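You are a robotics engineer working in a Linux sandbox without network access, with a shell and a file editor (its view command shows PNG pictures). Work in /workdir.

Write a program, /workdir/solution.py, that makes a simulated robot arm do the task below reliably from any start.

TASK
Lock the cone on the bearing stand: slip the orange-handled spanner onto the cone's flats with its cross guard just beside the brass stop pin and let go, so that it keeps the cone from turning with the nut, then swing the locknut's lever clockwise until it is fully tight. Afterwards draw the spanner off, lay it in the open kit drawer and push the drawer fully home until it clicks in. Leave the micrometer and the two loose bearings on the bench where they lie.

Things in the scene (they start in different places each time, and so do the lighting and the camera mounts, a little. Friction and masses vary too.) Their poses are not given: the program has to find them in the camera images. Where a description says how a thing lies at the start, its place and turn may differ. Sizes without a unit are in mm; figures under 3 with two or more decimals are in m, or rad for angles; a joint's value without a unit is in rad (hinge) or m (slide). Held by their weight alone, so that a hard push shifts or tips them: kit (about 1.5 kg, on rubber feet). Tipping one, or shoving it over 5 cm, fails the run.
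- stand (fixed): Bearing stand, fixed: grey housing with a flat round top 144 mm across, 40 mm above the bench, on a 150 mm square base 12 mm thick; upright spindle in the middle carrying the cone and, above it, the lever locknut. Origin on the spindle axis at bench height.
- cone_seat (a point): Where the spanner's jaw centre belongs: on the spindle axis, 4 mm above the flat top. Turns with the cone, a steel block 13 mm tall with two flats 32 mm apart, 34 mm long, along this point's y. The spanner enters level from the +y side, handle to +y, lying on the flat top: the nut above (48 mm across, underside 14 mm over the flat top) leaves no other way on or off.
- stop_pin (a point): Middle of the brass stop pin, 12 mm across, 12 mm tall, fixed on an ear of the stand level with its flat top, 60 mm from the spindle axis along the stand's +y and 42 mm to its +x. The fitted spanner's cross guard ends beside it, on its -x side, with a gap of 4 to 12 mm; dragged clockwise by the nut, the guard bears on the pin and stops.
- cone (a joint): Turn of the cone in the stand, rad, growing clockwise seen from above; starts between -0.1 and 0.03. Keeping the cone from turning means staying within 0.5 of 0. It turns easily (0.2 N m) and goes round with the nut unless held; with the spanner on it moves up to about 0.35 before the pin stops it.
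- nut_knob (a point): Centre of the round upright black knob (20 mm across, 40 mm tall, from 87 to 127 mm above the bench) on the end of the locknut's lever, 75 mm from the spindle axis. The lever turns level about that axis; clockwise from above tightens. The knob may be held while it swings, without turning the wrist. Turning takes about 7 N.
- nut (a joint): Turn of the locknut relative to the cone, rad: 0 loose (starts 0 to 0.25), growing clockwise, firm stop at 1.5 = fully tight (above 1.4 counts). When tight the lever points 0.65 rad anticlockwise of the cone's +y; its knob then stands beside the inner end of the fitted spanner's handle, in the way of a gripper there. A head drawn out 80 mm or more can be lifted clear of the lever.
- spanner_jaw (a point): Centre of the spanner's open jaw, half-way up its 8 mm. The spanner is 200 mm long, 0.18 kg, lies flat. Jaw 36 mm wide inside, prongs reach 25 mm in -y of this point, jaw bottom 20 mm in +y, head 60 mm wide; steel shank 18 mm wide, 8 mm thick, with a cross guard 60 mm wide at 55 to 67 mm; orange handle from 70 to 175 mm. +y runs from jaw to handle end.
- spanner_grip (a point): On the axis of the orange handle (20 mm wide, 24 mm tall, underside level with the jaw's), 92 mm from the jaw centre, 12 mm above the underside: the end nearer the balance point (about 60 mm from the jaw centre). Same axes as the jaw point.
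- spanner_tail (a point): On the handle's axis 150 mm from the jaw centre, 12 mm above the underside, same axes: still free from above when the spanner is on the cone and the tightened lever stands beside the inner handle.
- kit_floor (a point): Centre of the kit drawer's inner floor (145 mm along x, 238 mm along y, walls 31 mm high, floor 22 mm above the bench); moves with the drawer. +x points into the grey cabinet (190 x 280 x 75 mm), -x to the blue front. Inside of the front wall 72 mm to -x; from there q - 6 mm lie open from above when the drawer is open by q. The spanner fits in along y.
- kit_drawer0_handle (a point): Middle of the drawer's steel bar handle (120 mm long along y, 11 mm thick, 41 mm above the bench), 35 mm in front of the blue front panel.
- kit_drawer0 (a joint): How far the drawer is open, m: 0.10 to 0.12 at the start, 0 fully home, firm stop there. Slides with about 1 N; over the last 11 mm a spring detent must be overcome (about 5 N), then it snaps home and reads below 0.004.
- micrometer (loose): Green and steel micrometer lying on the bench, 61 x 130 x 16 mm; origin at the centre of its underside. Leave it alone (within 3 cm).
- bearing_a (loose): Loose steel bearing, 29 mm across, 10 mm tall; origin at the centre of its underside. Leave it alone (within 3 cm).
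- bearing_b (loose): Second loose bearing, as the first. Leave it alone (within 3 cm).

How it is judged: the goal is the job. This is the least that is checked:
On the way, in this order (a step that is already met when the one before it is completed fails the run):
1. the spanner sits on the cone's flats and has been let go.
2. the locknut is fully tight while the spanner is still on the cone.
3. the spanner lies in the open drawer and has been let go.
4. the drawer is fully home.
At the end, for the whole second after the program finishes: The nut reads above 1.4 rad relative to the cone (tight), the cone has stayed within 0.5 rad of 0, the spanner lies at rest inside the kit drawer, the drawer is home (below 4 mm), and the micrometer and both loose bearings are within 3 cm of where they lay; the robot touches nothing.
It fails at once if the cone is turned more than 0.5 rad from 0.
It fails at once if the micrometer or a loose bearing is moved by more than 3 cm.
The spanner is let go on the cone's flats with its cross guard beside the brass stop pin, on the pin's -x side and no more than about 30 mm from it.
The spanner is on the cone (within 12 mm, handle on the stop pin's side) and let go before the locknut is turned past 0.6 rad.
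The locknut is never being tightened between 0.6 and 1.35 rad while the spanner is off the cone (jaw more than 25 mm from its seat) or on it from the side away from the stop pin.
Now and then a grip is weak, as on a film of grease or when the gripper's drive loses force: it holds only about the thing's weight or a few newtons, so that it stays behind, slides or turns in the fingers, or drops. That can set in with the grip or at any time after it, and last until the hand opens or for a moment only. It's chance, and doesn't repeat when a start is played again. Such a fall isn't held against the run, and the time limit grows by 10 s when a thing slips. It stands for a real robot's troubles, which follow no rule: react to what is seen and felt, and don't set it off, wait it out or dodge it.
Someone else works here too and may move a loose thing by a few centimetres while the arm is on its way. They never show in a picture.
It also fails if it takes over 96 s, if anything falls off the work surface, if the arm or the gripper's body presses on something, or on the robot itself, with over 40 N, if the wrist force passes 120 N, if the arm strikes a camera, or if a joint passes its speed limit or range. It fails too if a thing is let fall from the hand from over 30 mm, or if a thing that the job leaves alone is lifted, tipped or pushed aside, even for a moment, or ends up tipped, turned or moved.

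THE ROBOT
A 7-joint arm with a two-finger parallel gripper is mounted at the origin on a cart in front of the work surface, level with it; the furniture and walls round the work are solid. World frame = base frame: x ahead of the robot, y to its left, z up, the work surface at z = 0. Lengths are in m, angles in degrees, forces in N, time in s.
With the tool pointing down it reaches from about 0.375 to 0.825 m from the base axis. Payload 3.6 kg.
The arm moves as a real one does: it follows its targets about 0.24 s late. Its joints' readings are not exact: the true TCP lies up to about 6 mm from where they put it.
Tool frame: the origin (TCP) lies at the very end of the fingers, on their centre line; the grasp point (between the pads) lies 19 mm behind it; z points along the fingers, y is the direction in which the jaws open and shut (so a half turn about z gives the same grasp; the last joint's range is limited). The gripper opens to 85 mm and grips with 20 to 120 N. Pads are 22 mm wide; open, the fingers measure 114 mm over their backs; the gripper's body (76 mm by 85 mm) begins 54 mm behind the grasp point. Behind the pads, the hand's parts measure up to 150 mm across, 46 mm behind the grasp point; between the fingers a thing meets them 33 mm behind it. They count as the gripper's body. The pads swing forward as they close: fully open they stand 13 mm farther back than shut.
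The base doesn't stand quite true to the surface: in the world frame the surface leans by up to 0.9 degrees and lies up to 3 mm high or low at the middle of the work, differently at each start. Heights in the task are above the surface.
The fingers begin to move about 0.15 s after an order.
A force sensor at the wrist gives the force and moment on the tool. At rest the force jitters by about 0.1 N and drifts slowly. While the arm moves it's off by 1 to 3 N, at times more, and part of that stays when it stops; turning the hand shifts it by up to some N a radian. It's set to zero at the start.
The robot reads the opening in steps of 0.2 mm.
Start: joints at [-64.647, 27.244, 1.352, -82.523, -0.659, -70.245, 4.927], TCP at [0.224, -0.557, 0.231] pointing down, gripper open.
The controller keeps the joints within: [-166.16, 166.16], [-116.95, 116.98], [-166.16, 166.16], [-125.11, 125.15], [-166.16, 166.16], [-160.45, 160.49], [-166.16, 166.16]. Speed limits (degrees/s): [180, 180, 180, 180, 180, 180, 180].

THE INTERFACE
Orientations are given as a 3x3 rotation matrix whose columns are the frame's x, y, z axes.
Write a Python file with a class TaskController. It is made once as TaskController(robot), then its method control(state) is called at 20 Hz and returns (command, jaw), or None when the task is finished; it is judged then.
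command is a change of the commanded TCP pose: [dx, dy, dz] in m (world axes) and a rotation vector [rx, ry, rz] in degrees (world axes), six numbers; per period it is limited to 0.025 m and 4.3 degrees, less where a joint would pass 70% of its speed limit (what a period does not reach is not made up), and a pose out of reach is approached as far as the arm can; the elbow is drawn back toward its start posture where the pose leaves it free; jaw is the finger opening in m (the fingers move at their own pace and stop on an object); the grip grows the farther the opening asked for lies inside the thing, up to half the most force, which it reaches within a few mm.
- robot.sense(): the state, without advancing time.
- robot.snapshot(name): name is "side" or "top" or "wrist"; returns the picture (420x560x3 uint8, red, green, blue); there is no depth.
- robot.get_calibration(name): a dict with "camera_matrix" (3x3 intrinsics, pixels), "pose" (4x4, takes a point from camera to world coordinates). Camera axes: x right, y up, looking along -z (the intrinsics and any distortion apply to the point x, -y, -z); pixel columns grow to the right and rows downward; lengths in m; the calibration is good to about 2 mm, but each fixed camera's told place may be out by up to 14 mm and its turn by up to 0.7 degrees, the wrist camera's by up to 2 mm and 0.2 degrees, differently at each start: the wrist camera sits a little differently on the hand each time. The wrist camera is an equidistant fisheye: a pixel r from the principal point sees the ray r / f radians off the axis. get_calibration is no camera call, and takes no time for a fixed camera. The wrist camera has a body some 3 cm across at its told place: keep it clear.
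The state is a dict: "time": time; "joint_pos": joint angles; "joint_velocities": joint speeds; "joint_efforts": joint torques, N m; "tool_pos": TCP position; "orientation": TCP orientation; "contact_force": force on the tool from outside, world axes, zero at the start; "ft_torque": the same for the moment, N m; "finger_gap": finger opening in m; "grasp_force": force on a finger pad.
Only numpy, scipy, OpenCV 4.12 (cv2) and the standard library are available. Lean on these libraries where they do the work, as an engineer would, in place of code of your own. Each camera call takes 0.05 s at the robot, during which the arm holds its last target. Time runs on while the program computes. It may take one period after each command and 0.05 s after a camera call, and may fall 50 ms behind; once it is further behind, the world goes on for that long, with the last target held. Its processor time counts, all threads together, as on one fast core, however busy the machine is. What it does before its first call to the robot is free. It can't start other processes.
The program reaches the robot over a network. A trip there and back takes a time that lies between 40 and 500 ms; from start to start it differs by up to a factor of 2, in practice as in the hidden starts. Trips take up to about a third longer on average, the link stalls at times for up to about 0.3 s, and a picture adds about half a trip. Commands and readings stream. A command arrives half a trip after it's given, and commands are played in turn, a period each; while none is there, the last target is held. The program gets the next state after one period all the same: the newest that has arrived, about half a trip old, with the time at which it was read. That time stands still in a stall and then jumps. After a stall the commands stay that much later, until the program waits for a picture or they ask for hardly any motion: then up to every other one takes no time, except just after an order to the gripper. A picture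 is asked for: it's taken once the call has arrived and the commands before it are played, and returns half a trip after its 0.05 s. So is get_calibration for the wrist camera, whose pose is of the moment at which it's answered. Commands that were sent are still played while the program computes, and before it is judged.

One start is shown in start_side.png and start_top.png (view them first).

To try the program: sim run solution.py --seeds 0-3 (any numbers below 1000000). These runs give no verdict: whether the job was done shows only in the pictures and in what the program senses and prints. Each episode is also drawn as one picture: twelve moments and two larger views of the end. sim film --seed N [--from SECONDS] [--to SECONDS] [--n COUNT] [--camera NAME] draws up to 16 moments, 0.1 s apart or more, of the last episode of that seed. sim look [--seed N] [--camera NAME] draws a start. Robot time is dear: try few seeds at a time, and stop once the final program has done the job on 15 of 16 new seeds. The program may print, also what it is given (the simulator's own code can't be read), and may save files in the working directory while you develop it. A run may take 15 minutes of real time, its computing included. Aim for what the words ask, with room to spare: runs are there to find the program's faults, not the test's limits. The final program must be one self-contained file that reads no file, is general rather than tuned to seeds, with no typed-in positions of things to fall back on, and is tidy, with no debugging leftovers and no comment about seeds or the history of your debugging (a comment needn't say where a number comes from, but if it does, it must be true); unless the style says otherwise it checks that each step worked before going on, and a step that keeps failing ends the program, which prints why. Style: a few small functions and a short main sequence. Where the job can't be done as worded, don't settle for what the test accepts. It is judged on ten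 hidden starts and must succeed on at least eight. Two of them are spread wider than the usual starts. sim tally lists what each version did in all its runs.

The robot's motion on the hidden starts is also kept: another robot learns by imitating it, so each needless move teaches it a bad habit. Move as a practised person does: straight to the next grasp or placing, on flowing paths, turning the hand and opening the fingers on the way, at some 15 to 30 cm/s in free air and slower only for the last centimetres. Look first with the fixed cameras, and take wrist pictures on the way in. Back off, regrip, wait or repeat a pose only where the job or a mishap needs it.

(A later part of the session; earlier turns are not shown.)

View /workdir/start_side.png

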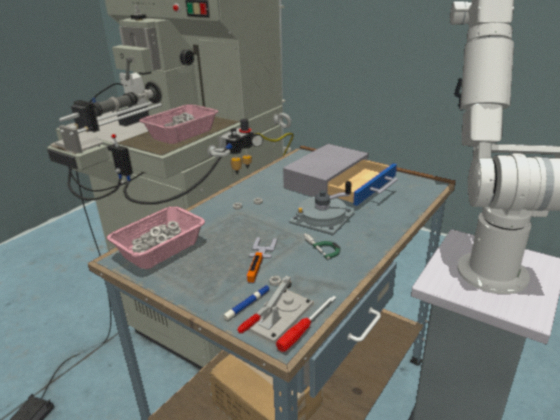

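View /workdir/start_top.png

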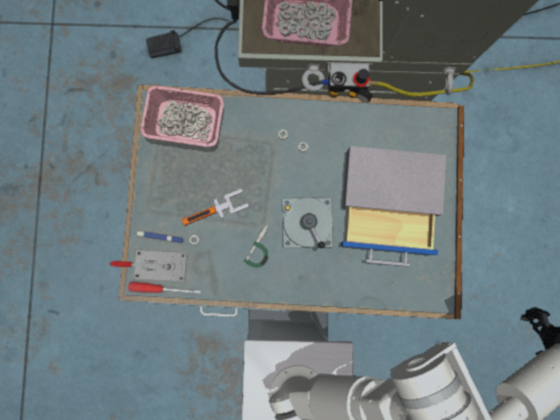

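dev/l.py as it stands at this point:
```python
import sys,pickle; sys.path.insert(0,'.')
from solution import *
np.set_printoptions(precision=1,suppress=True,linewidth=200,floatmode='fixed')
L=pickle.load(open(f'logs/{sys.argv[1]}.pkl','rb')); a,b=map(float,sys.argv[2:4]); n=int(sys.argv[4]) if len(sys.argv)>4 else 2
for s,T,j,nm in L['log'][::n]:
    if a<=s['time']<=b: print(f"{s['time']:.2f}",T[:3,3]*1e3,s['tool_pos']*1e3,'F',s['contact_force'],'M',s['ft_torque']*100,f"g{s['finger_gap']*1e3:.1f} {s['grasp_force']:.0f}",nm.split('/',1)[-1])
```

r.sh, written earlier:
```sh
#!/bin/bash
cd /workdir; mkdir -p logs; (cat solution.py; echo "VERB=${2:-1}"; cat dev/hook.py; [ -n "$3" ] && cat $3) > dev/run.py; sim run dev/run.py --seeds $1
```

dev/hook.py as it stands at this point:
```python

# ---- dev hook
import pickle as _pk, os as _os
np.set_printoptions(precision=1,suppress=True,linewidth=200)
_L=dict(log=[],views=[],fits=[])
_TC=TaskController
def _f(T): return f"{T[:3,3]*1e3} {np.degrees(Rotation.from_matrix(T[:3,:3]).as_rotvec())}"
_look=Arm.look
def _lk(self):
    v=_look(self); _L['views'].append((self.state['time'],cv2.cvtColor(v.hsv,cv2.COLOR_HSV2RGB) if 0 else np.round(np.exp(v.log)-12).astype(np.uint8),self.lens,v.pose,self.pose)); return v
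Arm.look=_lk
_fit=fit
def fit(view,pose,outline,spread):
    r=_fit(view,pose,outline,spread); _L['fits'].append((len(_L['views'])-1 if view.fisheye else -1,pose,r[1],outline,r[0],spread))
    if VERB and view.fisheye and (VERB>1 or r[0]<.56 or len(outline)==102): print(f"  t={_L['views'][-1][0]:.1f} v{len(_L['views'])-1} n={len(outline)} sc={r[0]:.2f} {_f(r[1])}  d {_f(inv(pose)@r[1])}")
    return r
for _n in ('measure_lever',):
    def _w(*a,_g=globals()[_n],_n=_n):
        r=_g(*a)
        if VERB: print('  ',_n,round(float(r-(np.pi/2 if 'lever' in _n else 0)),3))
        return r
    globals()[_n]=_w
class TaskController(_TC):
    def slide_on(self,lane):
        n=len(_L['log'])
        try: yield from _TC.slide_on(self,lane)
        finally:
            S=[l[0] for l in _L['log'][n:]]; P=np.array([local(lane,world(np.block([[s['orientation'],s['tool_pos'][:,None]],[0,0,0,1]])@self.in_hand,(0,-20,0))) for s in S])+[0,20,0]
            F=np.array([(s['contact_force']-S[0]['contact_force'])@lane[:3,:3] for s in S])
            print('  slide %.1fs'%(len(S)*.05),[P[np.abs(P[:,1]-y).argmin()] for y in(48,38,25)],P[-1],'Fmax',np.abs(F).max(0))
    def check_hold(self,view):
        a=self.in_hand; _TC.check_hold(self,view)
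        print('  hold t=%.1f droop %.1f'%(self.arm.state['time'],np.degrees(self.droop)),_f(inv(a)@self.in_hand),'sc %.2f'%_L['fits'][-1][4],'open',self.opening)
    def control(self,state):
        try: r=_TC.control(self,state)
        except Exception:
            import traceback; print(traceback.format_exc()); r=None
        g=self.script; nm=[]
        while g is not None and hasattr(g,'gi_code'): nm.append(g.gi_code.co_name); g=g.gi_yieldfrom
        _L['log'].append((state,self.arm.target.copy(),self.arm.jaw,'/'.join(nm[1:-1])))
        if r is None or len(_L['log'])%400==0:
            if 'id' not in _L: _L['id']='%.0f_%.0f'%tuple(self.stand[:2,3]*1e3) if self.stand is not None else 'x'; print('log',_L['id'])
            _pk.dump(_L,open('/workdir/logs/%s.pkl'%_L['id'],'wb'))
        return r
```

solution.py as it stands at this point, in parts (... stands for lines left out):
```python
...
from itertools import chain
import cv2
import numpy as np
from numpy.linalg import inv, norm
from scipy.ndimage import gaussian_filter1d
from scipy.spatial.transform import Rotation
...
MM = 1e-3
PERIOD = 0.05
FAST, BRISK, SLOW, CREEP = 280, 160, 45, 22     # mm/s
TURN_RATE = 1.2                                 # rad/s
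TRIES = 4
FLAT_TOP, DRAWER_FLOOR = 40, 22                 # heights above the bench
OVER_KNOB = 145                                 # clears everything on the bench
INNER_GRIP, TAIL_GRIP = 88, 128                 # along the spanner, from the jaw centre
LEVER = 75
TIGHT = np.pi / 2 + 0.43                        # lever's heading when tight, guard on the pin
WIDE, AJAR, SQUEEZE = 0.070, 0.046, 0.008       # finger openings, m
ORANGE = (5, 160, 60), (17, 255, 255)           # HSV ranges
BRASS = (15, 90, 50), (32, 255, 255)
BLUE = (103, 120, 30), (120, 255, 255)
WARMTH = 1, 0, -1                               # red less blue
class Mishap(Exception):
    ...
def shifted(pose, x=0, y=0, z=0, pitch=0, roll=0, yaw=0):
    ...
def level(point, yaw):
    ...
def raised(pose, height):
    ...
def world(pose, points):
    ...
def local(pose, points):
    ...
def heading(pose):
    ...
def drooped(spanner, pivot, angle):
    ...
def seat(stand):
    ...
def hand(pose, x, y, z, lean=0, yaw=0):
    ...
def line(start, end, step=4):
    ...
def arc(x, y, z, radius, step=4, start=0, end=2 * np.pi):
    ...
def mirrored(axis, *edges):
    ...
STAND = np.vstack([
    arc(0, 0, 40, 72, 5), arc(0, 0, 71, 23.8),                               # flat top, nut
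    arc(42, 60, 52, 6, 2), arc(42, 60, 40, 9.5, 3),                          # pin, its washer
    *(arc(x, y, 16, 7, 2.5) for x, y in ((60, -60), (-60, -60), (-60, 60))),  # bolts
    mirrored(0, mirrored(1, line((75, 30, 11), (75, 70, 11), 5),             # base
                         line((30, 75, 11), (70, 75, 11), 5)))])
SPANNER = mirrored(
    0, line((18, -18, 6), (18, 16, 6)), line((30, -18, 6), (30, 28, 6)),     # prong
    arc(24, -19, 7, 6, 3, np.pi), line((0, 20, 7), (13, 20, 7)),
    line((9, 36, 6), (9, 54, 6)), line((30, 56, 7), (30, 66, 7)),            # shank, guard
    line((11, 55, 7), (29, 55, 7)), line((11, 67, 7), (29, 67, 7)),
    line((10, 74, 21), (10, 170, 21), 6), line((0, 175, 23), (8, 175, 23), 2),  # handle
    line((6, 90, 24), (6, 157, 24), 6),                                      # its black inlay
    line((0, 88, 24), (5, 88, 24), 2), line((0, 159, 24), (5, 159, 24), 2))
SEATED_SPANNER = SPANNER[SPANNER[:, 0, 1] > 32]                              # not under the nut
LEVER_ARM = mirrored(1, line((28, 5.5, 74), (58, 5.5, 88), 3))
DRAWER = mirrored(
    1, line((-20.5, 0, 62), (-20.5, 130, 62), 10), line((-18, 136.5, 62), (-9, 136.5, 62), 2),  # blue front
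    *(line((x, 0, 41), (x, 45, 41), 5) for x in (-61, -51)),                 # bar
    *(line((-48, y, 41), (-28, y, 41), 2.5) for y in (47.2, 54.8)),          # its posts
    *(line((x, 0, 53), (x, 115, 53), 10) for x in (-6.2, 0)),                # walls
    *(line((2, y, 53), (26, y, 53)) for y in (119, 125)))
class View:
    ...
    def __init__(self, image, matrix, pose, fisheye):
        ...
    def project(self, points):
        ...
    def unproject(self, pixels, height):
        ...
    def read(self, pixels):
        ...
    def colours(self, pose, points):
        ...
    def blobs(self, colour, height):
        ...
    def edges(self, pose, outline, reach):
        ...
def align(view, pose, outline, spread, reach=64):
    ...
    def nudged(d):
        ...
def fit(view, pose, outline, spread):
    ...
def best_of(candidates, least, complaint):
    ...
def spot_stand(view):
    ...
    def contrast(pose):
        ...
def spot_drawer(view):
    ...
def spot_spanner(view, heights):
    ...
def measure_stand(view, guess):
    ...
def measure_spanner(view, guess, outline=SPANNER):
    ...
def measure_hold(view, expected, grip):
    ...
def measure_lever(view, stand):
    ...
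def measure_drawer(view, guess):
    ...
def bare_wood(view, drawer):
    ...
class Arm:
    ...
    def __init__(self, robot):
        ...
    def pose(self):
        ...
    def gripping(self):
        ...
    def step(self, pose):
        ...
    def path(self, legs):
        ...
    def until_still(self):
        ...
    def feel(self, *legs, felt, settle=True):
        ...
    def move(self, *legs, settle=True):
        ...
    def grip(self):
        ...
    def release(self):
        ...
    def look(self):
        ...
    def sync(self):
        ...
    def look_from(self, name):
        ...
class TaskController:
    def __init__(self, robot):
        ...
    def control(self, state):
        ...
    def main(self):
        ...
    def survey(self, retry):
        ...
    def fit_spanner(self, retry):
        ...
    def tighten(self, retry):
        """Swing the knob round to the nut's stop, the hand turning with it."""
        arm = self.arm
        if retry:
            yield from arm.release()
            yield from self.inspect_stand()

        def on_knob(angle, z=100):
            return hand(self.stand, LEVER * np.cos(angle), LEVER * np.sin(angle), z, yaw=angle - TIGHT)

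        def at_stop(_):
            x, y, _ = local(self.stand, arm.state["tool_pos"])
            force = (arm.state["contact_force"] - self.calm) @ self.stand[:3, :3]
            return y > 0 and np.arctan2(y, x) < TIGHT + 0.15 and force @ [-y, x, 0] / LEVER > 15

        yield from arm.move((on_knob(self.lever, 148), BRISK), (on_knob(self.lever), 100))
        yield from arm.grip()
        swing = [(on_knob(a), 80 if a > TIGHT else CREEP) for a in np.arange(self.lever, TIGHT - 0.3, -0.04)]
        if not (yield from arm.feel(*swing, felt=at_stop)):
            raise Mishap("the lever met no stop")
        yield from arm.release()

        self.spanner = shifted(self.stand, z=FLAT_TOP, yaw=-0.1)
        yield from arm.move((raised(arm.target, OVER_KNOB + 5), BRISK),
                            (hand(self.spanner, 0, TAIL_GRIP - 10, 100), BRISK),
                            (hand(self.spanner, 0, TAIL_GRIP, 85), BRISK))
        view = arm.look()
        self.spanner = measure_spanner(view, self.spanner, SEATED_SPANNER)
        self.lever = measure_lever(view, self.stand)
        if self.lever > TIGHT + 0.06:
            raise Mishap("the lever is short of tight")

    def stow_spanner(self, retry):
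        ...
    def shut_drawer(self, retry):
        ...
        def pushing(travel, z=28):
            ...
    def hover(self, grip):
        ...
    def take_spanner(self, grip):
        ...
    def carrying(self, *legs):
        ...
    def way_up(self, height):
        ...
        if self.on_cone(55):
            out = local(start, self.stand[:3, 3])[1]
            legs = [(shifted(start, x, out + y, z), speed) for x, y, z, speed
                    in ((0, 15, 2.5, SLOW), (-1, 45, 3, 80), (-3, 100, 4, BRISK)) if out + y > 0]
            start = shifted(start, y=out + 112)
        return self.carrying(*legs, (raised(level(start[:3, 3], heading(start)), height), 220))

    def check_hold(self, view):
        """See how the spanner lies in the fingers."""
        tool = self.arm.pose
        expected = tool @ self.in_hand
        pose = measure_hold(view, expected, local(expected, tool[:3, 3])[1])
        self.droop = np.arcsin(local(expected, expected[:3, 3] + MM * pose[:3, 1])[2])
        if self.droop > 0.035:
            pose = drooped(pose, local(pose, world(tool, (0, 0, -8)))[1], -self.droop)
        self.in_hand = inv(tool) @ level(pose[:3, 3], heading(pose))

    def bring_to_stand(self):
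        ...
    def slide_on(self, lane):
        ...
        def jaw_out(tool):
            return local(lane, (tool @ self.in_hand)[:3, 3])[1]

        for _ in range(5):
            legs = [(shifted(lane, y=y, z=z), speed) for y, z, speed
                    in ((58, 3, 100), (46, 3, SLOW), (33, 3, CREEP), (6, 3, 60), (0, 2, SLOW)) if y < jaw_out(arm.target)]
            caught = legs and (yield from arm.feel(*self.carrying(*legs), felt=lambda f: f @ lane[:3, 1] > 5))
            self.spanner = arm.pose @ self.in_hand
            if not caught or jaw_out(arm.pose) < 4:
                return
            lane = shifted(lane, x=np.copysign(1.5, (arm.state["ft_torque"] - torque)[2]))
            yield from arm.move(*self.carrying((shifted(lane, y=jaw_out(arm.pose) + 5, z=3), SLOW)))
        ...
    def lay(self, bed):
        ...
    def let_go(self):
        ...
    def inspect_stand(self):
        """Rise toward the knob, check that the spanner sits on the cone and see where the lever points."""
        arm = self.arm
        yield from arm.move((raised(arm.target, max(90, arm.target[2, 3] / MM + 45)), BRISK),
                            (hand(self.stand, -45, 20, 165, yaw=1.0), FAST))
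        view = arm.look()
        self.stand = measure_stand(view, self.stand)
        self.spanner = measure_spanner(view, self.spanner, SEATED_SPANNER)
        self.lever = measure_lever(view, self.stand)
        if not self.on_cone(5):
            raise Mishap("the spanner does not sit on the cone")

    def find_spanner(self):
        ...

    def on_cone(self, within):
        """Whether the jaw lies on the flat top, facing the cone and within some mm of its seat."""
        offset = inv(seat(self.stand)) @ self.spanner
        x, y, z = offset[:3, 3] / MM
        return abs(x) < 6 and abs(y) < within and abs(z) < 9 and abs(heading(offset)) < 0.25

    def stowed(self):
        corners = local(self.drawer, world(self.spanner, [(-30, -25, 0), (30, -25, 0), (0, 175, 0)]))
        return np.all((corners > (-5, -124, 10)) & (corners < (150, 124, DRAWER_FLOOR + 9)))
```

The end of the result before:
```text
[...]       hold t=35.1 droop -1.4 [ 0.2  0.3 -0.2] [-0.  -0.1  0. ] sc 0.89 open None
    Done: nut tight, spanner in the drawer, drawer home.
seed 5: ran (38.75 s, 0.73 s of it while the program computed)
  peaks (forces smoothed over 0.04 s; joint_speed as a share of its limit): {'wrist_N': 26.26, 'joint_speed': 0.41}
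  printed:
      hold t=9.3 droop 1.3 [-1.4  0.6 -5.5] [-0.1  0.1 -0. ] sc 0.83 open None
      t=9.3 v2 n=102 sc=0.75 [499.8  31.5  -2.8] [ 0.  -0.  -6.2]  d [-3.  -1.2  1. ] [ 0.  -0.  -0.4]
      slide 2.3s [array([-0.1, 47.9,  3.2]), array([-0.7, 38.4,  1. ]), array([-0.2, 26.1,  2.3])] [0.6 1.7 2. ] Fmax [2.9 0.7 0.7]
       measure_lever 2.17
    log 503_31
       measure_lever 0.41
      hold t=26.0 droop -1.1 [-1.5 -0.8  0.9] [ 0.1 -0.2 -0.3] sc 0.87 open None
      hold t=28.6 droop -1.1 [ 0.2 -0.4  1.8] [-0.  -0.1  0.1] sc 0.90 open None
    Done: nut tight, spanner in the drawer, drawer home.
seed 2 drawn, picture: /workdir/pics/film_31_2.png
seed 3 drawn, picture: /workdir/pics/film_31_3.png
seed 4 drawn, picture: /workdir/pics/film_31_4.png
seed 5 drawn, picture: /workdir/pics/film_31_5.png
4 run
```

```bash
cd /workdir; python3 dev/l.py 560_9 16.5 21.5 4; echo;python3 dev/l.py 548_4 18 21 4; echo; python3 dev/l.py 532_-36 10.5 13.2 3;echo; python3 dev/l.py 548_4 10.5 12.4 3; echo; python3 dev/l.py 503_31 7.3 9.3 3;  python3 dev/l.py 503_31 16.5 20.5 4
```

```text
16.60 [487.3  -9.1  97.8] [485.7  -8.4  96.9] F [-0.0  1.8  0.1] M [-0.5 -1.6 -1.7] g46.0 0 grip
16.80 [487.3  -9.1  97.8] [485.0  -9.2  96.9] F [-0.5 -1.4  0.4] M [-45.1  -5.2   0.0] g20.3 1 grip
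17.00 [487.0  -7.6  97.8] [485.1  -9.2  97.2] F [-4.5  0.7  5.0] M [ 7.8 74.0  3.5] g18.3 62 feel
17.20 [485.8   2.9  97.8] [485.1  -9.2  97.2] F [-5.1  0.9  4.9] M [ 8.8 82.1 16.1] g18.3 62 feel
17.40 [486.2  18.7  97.8] [484.3  -4.4  97.1] F [-6.6  2.0  7.0] M [ 32.8 112.4  29.0] g18.3 62 feel
17.60 [490.0  34.1  97.8] [483.7   8.6  97.1] F [-7.9  1.5 10.3] M [ 33.7 150.4  22.3] g18.3 62 feel
17.80 [497.0  48.4  97.8] [485.6  23.8  97.1] F [-8.3  1.4  9.1] M [ 44.5 138.0  45.8] g18.3 62 feel
18.00 [506.8  60.9  97.8] [490.9  39.5  97.1] F [-6.6  2.9  7.6] M [ 74.4 107.3  48.8] g18.3 62 feel
18.20 [519.1  71.0  97.8] [499.3  53.9  97.2] F [-3.5  2.9  5.8] M [91.8 65.1 53.9] g18.3 62 feel
18.40 [532.8  78.2  97.8] [510.5  66.1  97.3] F [-1.8  3.2  3.5] M [99.2 18.7 62.9] g18.3 61 feel
18.60 [542.9  81.6  97.8] [524.1  75.8  97.3] F [-0.8  3.3  2.8] M [103.6   3.3  65.4] g18.3 61 feel
18.80 [547.8  82.7  97.8] [537.4  81.8  97.3] F [0.5 2.8 2.9] M [ 85.9 -13.0  64.9] g18.3 61 feel
18.97 [552.1  83.3  97.8] [544.8  84.0  97.4] F [1.3 1.8 0.8] M [ 71.9 -38.9  71.1] g18.3 61 feel
19.20 [556.5  83.6  97.8] [549.9  85.1  97.3] F [ 1.3 -1.7  0.2] M [ 16.9 -52.9  99.0] g18.3 61 feel
19.40 [560.9  83.7  97.8] [551.0  84.8  97.6] F [-0.3  1.2  2.0] M [ 63.1 -30.5 114.2] g18.3 60 feel
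19.60 [564.5  83.6  97.8] [552.6  84.6  97.6] F [-4.3  1.0  4.7] M [ 56.3  47.3 103.6] g18.3 60 feel
19.80 [565.4  83.6  97.8] [554.9  84.8  97.1] F [-10.8   2.6   9.6] M [ 67.0 172.7  96.0] g18.3 60 feel
20.00 [565.4  83.6  97.8] [556.9  84.9  96.7] F [-16.2   2.8  12.2] M [ 75.0 273.8  92.4] g18.3 61 release
20.20 [565.4  83.6  97.8] [558.0  85.1  96.4] F [-19.2   3.9  14.8] M [ 73.3 329.2  90.7] g18.3 61 release
20.40 [565.4  83.6  97.8] [559.5  83.0  95.4] F [-9.5 -2.8  2.4] M [-25.2 147.6   6.1] g27.9 3 release
20.60 [565.4  83.6 104.1] [563.7  80.4  94.6] F [-3.1 -1.2  0.4] M [-2.0 35.7  3.2] g46.0 1 inspect_stand/move/feel
20.80 [564.9  83.1 128.1] [565.8  83.7  96.7] F [-3.0 -1.3 -0.7] M [-0.7 25.6  3.8] g46.0 1 inspect_stand/move/feel
21.00 [560.2  78.3 144.2] [566.9  85.7 100.9] F [-1.0 -0.7 -0.3] M [ 7.7 -1.4  2.0] g46.0 0 inspect_stand/move/feel
21.21 [552.0  69.9 148.7] [563.3  83.8 116.8] F [-1.7 -0.6  0.2] M [ 2.0 -2.6  2.4] g46.0 0 inspect_stand/move/feel
21.40 [543.6  61.4 152.3] [563.1  81.3 135.7] F [-1.6 -1.1 -0.9] M [ 1.8 -0.4  2.3] g46.0 0 inspect_stand/move/feel

18.18 [509.7  68.3 102.6] [488.5  52.5 101.5] F [-2.8 -2.1  0.4] M [-16.3  76.4  27.7] g18.3 61 feel
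18.38 [523.6  74.8 102.6] [499.9  64.2 101.5] F [-2.3 -0.2 -2.4] M [ 2.2 46.4 37.5] g18.3 61 feel
18.57 [532.8  77.7 102.6] [513.3  73.0 101.4] F [-1.7  0.4 -3.9] M [ 8.4 14.8 46.4] g18.3 61 feel
18.77 [537.5  78.5 102.6] [525.6  78.3 101.3] F [ 0.2  0.4 -4.7] M [-1.0  1.7 50.5] g18.3 60 feel
18.97 [541.9  79.0 102.6] [533.4  80.4 101.3] F [ 0.2  0.8 -4.1] M [ 4.6  1.5 51.9] g18.3 60 feel
19.18 [546.3  79.3 102.6] [537.7  81.1 101.3] F [-0.1  1.6 -5.4] M [ 3.2  2.9 90.2] g18.3 60 feel
19.38 [550.2  79.3 102.6] [540.5  81.4 101.1] F [-5.7  0.4 -2.2] M [-14.6 104.6 105.2] g18.3 60 feel
19.57 [551.5  79.3 102.6] [542.8  81.6 100.8] F [-11.1   1.1   0.5] M [-25.8 205.4 107.8] g18.3 60 feel
19.77 [551.6  79.3 102.6] [544.3  81.7 100.5] F [-14.5   0.8   2.4] M [-37.5 271.0 106.8] g18.3 60 release
19.98 [551.6  79.3 102.6] [545.2  82.1  99.5] F [-8.5  0.6  1.1] M [-33.7 154.0   3.9] g23.0 3 release
20.18 [551.6  79.3 108.9] [551.2  79.1  99.6] F [-0.1  4.0  0.1] M [17.3  4.3 -5.0] g46.0 0 inspect_stand/move/feel
20.38 [551.1  78.8 132.9] [551.7  79.6 103.4] F [-1.2  3.9 -1.8] M [21.6 19.8 -1.8] g46.0 1 inspect_stand/move/feel
20.57 [546.5  73.9 149.1] [551.0  80.3 118.0] F [-0.1  2.8 -0.3] M [11.4  0.4 -0.1] g46.0 0 inspect_stand/move/feel
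20.77 [538.5  65.4 153.6] [549.2  80.4 138.2] F [-0.5  3.6 -0.2] M [13.9  2.9 -0.3] g46.0 0 inspect_stand/move/feel
20.98 [530.3  56.6 157.4] [547.3  74.5 150.9] F [-0.2  2.4 -0.7] M [ 9.5  1.9 -1.0] g46.0 0 inspect_stand/move/feel

10.50 [517.5 112.4  52.2] [516.9 117.7  68.7] F [-0.6 -0.6 -1.2] M [ 4.2  2.5 -1.1] g18.6 62 slide_on/slide_on/feel
10.65 [517.8 107.5  46.1] [518.3 117.3  64.6] F [-0.7 -0.6 -2.5] M [4.4 2.0 0.1] g18.6 62 slide_on/slide_on/feel
10.80 [518.3 101.7  45.4] [519.0 115.5  56.7] F [-0.4 -0.4 -1.8] M [3.0 1.6 0.4] g18.6 62 slide_on/slide_on/feel
10.95 [518.7  97.4  45.4] [517.9 112.5  49.6] F [-0.1 -0.3 -2.4] M [5.7 0.9 0.4] g18.6 62 slide_on/slide_on/feel
11.10 [519.0  94.0  45.4] [517.8 108.1  46.7] F [-0.0 -0.2 -0.2] M [-7.1 -3.8  0.8] g18.6 62 slide_on/slide_on/feel
11.25 [519.3  90.6  45.4] [518.3 103.9  46.0] F [-0.7  0.4  1.8] M [-19.1  -8.5   1.9] g18.6 62 slide_on/slide_on/feel
11.40 [519.7  86.0  45.4] [518.7  99.7  45.7] F [-0.4  0.6  3.1] M [-20.5 -14.9   3.2] g18.6 62 slide_on/slide_on/feel
11.55 [520.4  78.6  45.4] [519.1  94.8  45.6] F [-0.5  0.8  5.2] M [-17.6 -17.0   2.9] g18.6 63 slide_on/slide_on/feel
11.70 [521.2  69.8  45.4] [519.6  90.1  45.6] F [-0.7  1.0  5.5] M [-14.5 -16.0   2.1] g18.6 63 slide_on/slide_on/feel
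11.85 [522.0  61.5  45.2] [520.3  83.8  45.6] F [-0.2  1.3  5.1] M [-13.1 -17.0   2.4] g18.6 63 slide_on/slide_on/feel
12.00 [522.5  56.0  44.7] [521.0  75.8  45.5] F [-0.4  1.4  5.3] M [-14.7 -16.0   2.5] g18.6 63 slide_on/slide_on/feel
12.15 [522.6  54.5  44.4] [521.8  67.6  45.5] F [-0.5  0.8  5.9] M [-15.7 -16.2   2.6] g18.6 63 slide_on/slide_on/feel
12.30 [522.6  54.4  44.4] [522.6  61.5  45.3] F [-1.1  1.8 10.2] M [ -1.5 -20.7   3.1] g18.6 63 slide_on/slide_on/feel
12.45 [522.6  54.4  44.4] [522.9  58.4  45.3] F [-0.7  2.2 12.5] M [  9.2 -26.5   6.5] g18.6 64 slide_on/slide_on/feel
12.60 [522.6  54.4  44.4] [522.9  57.4  45.3] F [-0.4  3.0 14.1] M [ 17.9 -35.9   8.5] g18.6 64 let_go/release
12.75 [522.6  54.4  44.4] [522.9  56.5  45.2] F [ 1.0  1.9 10.9] M [  9.4 -48.8  10.6] g19.1 42 let_go/release
12.90 [522.6  54.4  45.6] [521.6  54.1  43.6] F [-0.0 -0.3 -0.6] M [-0.9  3.1  0.7] g40.6 0 inspect_stand/move/feel
13.05 [522.6  54.4  55.5] [521.8  52.4  43.4] F [ 0.1 -0.5 -0.6] M [-0.2  0.2  0.3] g46.0 0 inspect_stand/move/feel
13.20 [522.1  53.4  75.6] [520.7  52.9  43.6] F [-0.4 -0.5 -0.7] M [0.3 3.1 0.0] g46.0 0 inspect_stand/move/feel

10.54 [570.1 131.4  47.4] [571.6 140.2  47.6] F [-0.7  2.4 -1.9] M [13.9  0.1 -0.6] g18.8 63 slide_on/slide_on/feel
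10.69 [569.5 128.0  47.4] [570.4 135.8  46.1] F [-0.5  3.1  3.6] M [-4.4  3.0 -1.4] g18.8 63 slide_on/slide_on/feel
10.84 [568.6 123.0  47.4] [570.0 132.6  46.0] F [-0.1  3.6  6.3] M [-9.3  6.1 -1.2] g18.8 64 slide_on/slide_on/feel
10.99 [567.2 115.2  47.4] [569.4 129.0  46.0] F [0.2 4.6 6.6] M [-6.8  6.9 -0.6] g18.8 64 slide_on/slide_on/feel
11.14 [565.7 106.5  47.3] [568.6 124.1  46.1] F [0.2 4.1 7.5] M [-4.7  7.2 -1.5] g18.8 64 slide_on/slide_on/feel
11.29 [564.3  98.6  47.0] [567.5 117.1  46.2] F [-0.2  4.2  7.5] M [-0.3  3.7 -1.2] g18.8 64 slide_on/slide_on/feel
11.44 [563.5  94.0  46.5] [566.5 109.2  46.3] F [-0.1  4.7  8.7] M [ 5.9  6.0 -1.6] g18.8 64 slide_on/slide_on/feel
11.59 [563.3  92.9  46.4] [565.5 101.9  46.3] F [-0.0  4.4 10.8] M [10.9 11.6 -1.7] g18.8 64 slide_on/slide_on/feel
11.74 [563.3  92.9  46.4] [564.6  96.9  46.3] F [ 0.3  4.9 12.9] M [17.6 15.6 -2.0] g18.8 64 slide_on/slide_on/feel
11.89 [563.3  92.9  46.4] [564.2  94.6  46.4] F [ 0.1  4.7 13.9] M [22.1 17.1 -3.7] g18.8 65 let_go/release
12.04 [563.3  92.9  46.4] [564.1  94.0  46.4] F [ 0.4  4.9 13.8] M [23.8 18.7 -3.8] g18.8 65 let_go/release
12.19 [563.3  92.9  46.7] [562.3  92.9  45.5] F [-0.3  2.4  0.9] M [ 7.0  0.8 -1.2] g30.8 0 inspect_stand/move/feel
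12.34 [563.3  92.9  52.7] [562.2  92.4  45.2] F [-0.1  2.6  0.3] M [ 9.5 -0.0 -0.8] g46.0 0 inspect_stand/move/feel

7.34 [628.7 204.9   6.0] [627.3 204.5   5.1] F [ 0.2 -0.1 -0.1] M [-0.3 -2.4 -0.9] g36.5 0 take_spanner/grip
7.48 [628.7 204.9   6.0] [627.8 204.7   5.5] F [ 1.1  0.4 -0.5] M [ 7.8  0.2 -7.8] g18.8 61 take_spanner/grip
7.64 [628.7 204.9  10.2] [628.2 204.9   5.4] F [0.4 0.4 0.4] M [ 5.7 -1.3 -1.8] g18.8 62 bring_to_stand/move/feel
7.78 [628.1 204.8  29.3] [628.4 205.0   5.5] F [ 0.5 -0.1 -1.7] M [ 2.2 -2.6 -1.5] g19.3 34 bring_to_stand/move/feel
7.94 [617.9 202.8  55.2] [627.3 204.6   6.9] F [ 1.1  0.2 -3.1] M [ 4.4 -6.7 -0.8] g19.3 32 bring_to_stand/move/feel
8.09 [588.0 197.0  72.3] [626.3 204.3  21.9] F [ 1.5  0.0 -2.5] M [11.4 -6.3 -0.1] g18.6 65 bring_to_stand/move/feel
8.24 [549.6 189.6  83.8] [620.8 203.4  46.9] F [ 2.0  1.0 -2.4] M [ 11.1 -10.1  -0.7] g18.6 65 bring_to_stand/move/feel
8.39 [521.3 184.2  85.9] [597.2 197.4  66.0] F [ 1.6  0.1 -2.9] M [  9.6 -11.3  -3.2] g18.6 65 bring_to_stand/move/feel
8.54 [512.4 182.4  76.3] [565.2 191.4  79.5] F [ 1.6  1.0 -1.8] M [ 7.0 -5.3 -2.0] g18.6 65 bring_to_stand/move/feel
8.69 [512.1 182.4  70.9] [535.1 188.6  84.0] F [ 1.3 -0.5 -2.7] M [ 7.8  0.3 -4.5] g18.6 65 bring_to_stand/move/feel
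8.84 [512.1 182.4  70.6] [520.4 185.1  79.3] F [ 1.7  0.4 -2.0] M [ 8.8 -8.8 -4.0] g18.6 65 bring_to_stand/move/feel
8.98 [512.1 182.4  70.6] [514.9 183.4  74.1] F [ 1.5 -0.1 -2.1] M [  7.6 -11.5  -4.0] g18.6 65 bring_to_stand/move/feel
9.14 [512.1 182.3  70.4] [513.4 182.9  72.0] F [ 1.8  0.3 -1.9] M [ 10.7 -13.0  -3.0] g18.6 65 slide_on/slide_on/feel
16.65 [436.9  -4.8  98.0] [435.1  -5.6  97.3] F [-2.3 -3.8  1.2] M [-16.0  19.1  12.7] g18.3 61 feel
16.85 [433.7   2.5  98.0] [435.2  -5.7  97.3] F [-5.7 -4.1  3.6] M [-11.3  84.9  15.1] g18.3 62 feel
17.05 [429.5  17.3  98.0] [434.5  -4.1  97.4] F [-7.2 -3.4  3.8] M [  8.1 119.2  55.6] g18.3 62 feel
17.25 [428.3  33.1  98.0] [430.8   5.6  97.5] F [-11.1  -3.4   7.8] M [  5.6 199.9  53.4] g18.3 62 feel
17.45 [430.4  48.8  98.0] [427.2  20.7  97.4] F [-10.8  -5.5   8.2] M [-60.3 170.3  42.5] g18.3 62 feel
17.65 [435.9  63.8  98.0] [426.8  37.0  97.3] F [-13.9  -4.0  10.3] M [-28.1 211.6  34.6] g18.3 62 feel
17.85 [444.3  77.2  98.0] [429.9  53.0  97.3] F [-12.8  -1.7  10.3] M [ 21.5 202.6  32.1] g18.3 62 feel
18.05 [455.5  88.5  98.0] [436.4  68.2  97.3] F [-10.0   2.0  10.6] M [ 49.0 184.2  27.7] g18.3 62 feel
18.25 [468.4  97.1  98.0] [445.9  81.7  97.4] F [-8.5  2.7  7.6] M [ 65.9 150.8  21.7] g18.3 62 feel
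18.45 [478.1 101.6  98.0] [457.9  92.7  97.4] F [-5.2  2.1  6.5] M [ 71.9 117.4  21.5] g18.3 62 feel
18.65 [482.8 103.1  98.0] [470.0 100.1  97.4] F [-3.4  1.5  3.9] M [54.9 80.7 21.2] g18.3 62 feel
18.85 [487.1 104.2  98.0] [478.3 103.5  97.4] F [-1.2  0.8  2.7] M [37.8 51.3 25.4] g18.3 61 feel
19.05 [491.4 105.0  98.0] [482.6 105.0  97.3] F [-3.4 -0.9  2.1] M [ 9.5 90.7 60.5] g18.3 61 feel
19.25 [495.8 105.5  98.0] [485.6 105.9  97.1] F [-6.7 -2.0  4.8] M [-12.6 165.2  98.1] g18.3 61 feel
19.45 [495.6 105.4  98.0] [487.9 106.3  96.8] F [-12.5  -2.2   9.1] M [-32.0 270.6 100.0] g18.3 61 feel
19.65 [489.2 104.5  98.0] [489.8 106.7  96.4] F [-16.6  -1.4  12.7] M [-31.9 356.5  98.8] g18.3 61 feel
19.85 [488.1 104.4  98.0] [489.6 107.0  96.0] F [-13.8  -1.3  14.5] M [-41.3 295.9  27.7] g18.3 61 release
20.05 [488.1 104.4  98.0] [487.5 106.4  96.3] F [-11.0  -1.5  12.8] M [-36.1 232.4  -9.0] g18.3 61 release
20.25 [488.1 104.4  99.1] [491.5 106.5  96.2] F [ 5.1  0.4 -0.8] M [  3.6 -35.6  -4.1] g42.8 0 move/feel
20.45 [488.1 104.4 115.1] [489.9 105.9  97.2] F [ 2.3 -0.0 -0.1] M [ -0.1 -15.1  -3.8] g46.0 0 move/feel
```

```bash
cd /workdir; python3 - <<'E'
s=open('solution.py').read()
def rep(a,b):
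    global s
    assert a in s,a
    s=s.replace(a,b)
rep("/ LEVER > 15","/ LEVER > 10"); rep("TIGHT - 0.3, -0.04","TIGHT - 0.45, -0.04")
rep("((58, 3, 100), (46, 3, SLOW), (33, 3, CREEP), (6, 3, 60), (0, 2, SLOW))","((58, 4.3, 100), (46, 4.3, SLOW), (33, 4.3, CREEP), (6, 4.3, 60), (-1, 3.3, SLOW))")
rep("+ 5, z=3), SLOW","+ 5, z=4.3), SLOW"); rep("on_cone(5)","on_cone(6)")
open('solution.py','w').write(s)
h=open('dev/hook.py').read()
h=h.replace("        if r is None or len","""        if r is None:
            ph={}
            for s_,T_,j_,n_ in _L['log']:
                k_='/'.join(n_.split('/')[:2]); ph[k_]=max(ph.get(k_,0),round(float(norm(s_['contact_force']))))
            print('  F',{k:v for k,v in ph.items() if v>9},'j7max',round(max(abs(l[0]['joint_pos'][6]) for l in _L['log'])),'j4',round(min(l[0]['joint_pos'][3] for l in _L['log'])), 'weak',[round(l[0]['time'],1) for l,m in zip(_L['log'][1:],_L['log']) if l[2]==SQUEEZE and l[0]['grasp_force']<45<=m[0]['grasp_force']])
        if r is None or len""")
h=h.replace("    def check_hold(","""    def stowed(self):
        r=_TC.stowed(self); print('  in drawer',r,_f(inv(self.drawer)@self.spanner),'open',self.opening); return r
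    def check_hold(""").replace(",'open',self.opening)\n",")\n")
h=h.replace("r[0]<.56 or len(outline)==102","r[0]<.56 and len(outline) not in(156,98)")
open('dev/hook.py','w').write(h)
E
rm logs/*; dev/r.sh 6-11 | grep -v drawn
```

```text
seed 6: ran (41.44 s, 0.68 s of it while the program computed)
  peaks (forces smoothed over 0.04 s; joint_speed as a share of its limit): {'wrist_N': 25.39, 'joint_speed': 0.38}
  printed:
      hold t=9.7 droop -0.7 [-0.2 -0.6  0.4] [-0.   0.   0.6] sc 0.83
      slide 4.0s [array([ 0.1, 48.1,  4.8]), array([ 1.1, 38. ,  5.2]), array([ 1.3, 26.3,  1.7])] [1.4 1.3 3.2] Fmax [ 2.7 13.   1.3]
      t=16.7 v3 n=284 sc=0.30 [622.6  60.8  13.6] [-0.   0.  -4.1]  d [-0.2  7.3 13.6] [-0.   0.  -1.4]
       measure_lever 1.89
    log 664_25
       measure_lever 0.39
      hold t=28.7 droop -1.2 [-0.7  0.8  0.6] [ 0.1 -0.1  0.1] sc 0.87
      hold t=31.5 droop -1.0 [ 0.1 -0.4  1.2] [-0.  0. -0.] sc 0.90
      in drawer True [ 56.4 -73.8  21.2] [-0.  -0.   0.3] open 115.0
    Done: nut tight, spanner in the drawer, drawer home.
      F {'fit_spanner/take_spanner': 12, 'fit_spanner/slide_on': 12, 'tighten/feel': 23, 'tighten/release': 25, 'shut_drawer/move': 11} j7max 125 j4 -114 weak []
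seed 7: ran (38.76 s, 0.6 s of it while the program computed)
  peaks (forces smoothed over 0.04 s; joint_speed as a share of its limit): {'wrist_N': 24.51, 'joint_speed': 0.39}
  printed:
      hold t=9.2 droop -1.1 [ 0.1 -1.   0.8] [-0.1  0.1  0.2] sc 0.83
      slide 2.5s [array([-0.4, 48.1,  4.5]), array([-0.5, 37.6,  2.6]), array([-0.9, 25.5,  3.1])] [-0.4  0.3  2.9] Fmax [0.6 1.  5.9]
       measure_lever 2.01
    log 522_7
       measure_lever 0.4
      hold t=26.6 droop -0.5 [-0.2 -0.4 -2.2] [ 0.1 -0.2  0. ] sc 0.85
      hold t=29.0 droop -1.6 [0.2 0.3 1.9] [-0.1  0.   0.1] sc 0.90
      in drawer True [ 51.9 -74.2  22.5] [ 0.   0.  -0.1] open 109.5
    Done: nut tight, spanner in the drawer, drawer home.
      F {'fit_spanner/take_spanner': 22, 'tighten/grip': 10, 'tighten/feel': 25, 'tighten/release': 22, 'shut_drawer/move': 11} j7max 135 j4 -116 weak []
seed 8: ran (48.55 s, 0.62 s of it while the program computed)
  peaks (forces smoothed over 0.04 s; joint_speed as a share of its limit): {'wrist_N': 19.95, 'joint_speed': 0.38}; upsets: ['spanner was moved 16 mm at 5.4 s']
  printed:
      hold t=10.8 droop -0.5 [-0.1 -0.4 -0.2] [-0.  0.  0.] sc 0.82
      slide 2.4s [array([-0.1, 47.8,  4.9]), array([-0.7, 38.3,  3. ]), array([-0.7, 25.6,  2.8])] [-0.5 -2.   3.2] Fmax [0.7 3.6 0.8]
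       measure_lever 2.04
    log 628_160
       measure_lever 0.38
    stow_spanner: it slipped out of the fingers
      in drawer False [ 97.3 334.   36.5] [ 0.   0.  10.6] open None
      hold t=35.3 droop -2.6 [-0.3 -1.8  5. ] [ 0.1 -0.2 -0.1] sc 0.88
      hold t=38.2 droop -0.7 [-0.1  0.4 -1.1] [-0.1  0.  -0.1] sc 0.90
      in drawer True [ 55.  -74.8  20.4] [0.  0.  0.1] open 114.5
    Done: nut tight, spanner in the drawer, drawer home.
      F {'fit_spanner/bring_to_stand': 10, 'tighten/feel': 22, 'tighten/release': 19, 'shut_drawer/move': 12} j7max 141 j4 -117 weak [25.7]
seed 9: ran (39.34 s, 0.74 s of it while the program computed)
  peaks (forces smoothed over 0.04 s; joint_speed as a share of its limit): {'wrist_N': 20.06, 'joint_speed': 0.39}; upsets: ['spanner was moved 22 mm at 4.7 s']
  printed:
      hold t=9.9 droop -1.2 [-0.1 -0.   1.2] [-0.   0.1  0.1] sc 0.82
      slide 2.3s [array([ 1.1, 49. ,  5.5]), array([ 0.4, 37.8,  4.9]), array([ 1.5, 26.4,  4.7])] [-0.8 -1.2  3.6] Fmax [0.8 1.9 1.3]
      t=14.8 v3 n=284 sc=0.20 [570.8  25.2  -8.2] [ 0.   0.  16.4]  d [-0.3 -6.1 -8.2] [ 0.  -0.   6.6]
       measure_lever 1.92
    log 616_15
       measure_lever 0.37
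      hold t=26.3 droop -0.1 [-0.8  0.1  0.4] [-0.  0.  0.] sc 0.84
      hold t=29.1 droop -0.7 [0.  0.2 1.5] [-0.1  0.1 -0. ] sc 0.88
      in drawer True [ 58.4 -74.   20.3] [0.  0.  0.4] open 117.5
    Done: nut tight, spanner in the drawer, drawer home.
      F {'tighten/feel': 20, 'tighten/release': 22} j7max 122 j4 -123 weak []
seed 10: ran (39.32 s, 0.64 s of it while the program computed)
  peaks (forces smoothed over 0.04 s; joint_speed as a share of its limit): {'wrist_N': 21.46, 'joint_speed': 0.39}
  printed:
      hold t=9.7 droop -2.9 [ 0.4 -1.1  2.6] [-0.  -0.   0.3] sc 0.77
      slide 2.4s [array([-0.4, 47.4,  4.2]), array([-0.7, 37.6,  2.3]), array([-1. , 25.2,  3. ])] [-0.6  1.5  3. ] Fmax [0.6 1.  5. ]
       measure_lever 2.17
    log 606_-27
       measure_lever 0.39
      hold t=26.6 droop -0.5 [-1.  -1.7  2.2] [ 0.1 -0.2 -0.2] sc 0.87
      hold t=29.3 droop -0.1 [ 0.2 -0.2  1.2] [-0.   0.   0.1] sc 0.90
      in drawer True [ 57.  -72.4  19.4] [0.  0.  0.2] open 115.0
    Done: nut tight, spanner in the drawer, drawer home.
      F {'fit_spanner/take_spanner': 12, 'tighten/feel': 21, 'tighten/release': 17, 'shut_drawer/move': 13} j7max 128 j4 -113 weak []
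seed 11: ran (43.89 s, 0.62 s of it while the program computed)
  peaks (forces smoothed over 0.04 s; joint_speed as a share of its limit): {'wrist_N': 17.49, 'joint_speed': 0.38}
  printed:
      hold t=9.7 droop 0.4 [-1.6 -0.7  0.1] [ 0.  -0.1  0.4] sc 0.78
      slide 2.4s [array([-0.9, 48. ,  3.3]), array([-1.4, 37.4,  1.9]), array([-1. , 26.1,  3.1])] [-0.7  0.8  2.7] Fmax [1.  0.8 3.9]
       measure_lever 2.0
    log 622_3
       measure_lever 0.35
      hold t=26.3 droop -1.9 [-0.9 -1.1  4. ] [ 0.1 -0.3  0.2] sc 0.85
      hold t=29.1 droop -0.8 [ 0.1  0.3 -1.1] [ 0.  -0.1 -0. ] sc 0.90
      in drawer True [ 50.  -73.6  20.5] [-0. -0.  0.] open 101.5
    shut_drawer: the drawer is not home
    Done: nut tight, spanner in the drawer, drawer home.
      F {'fit_spanner/take_spanner': 15, 'tighten/feel': 20, 'tighten/release': 16, 'stow_spanner/move': 10, 'shut_drawer/move': 11} j7max 133 j4 -122 weak []
6 run
```

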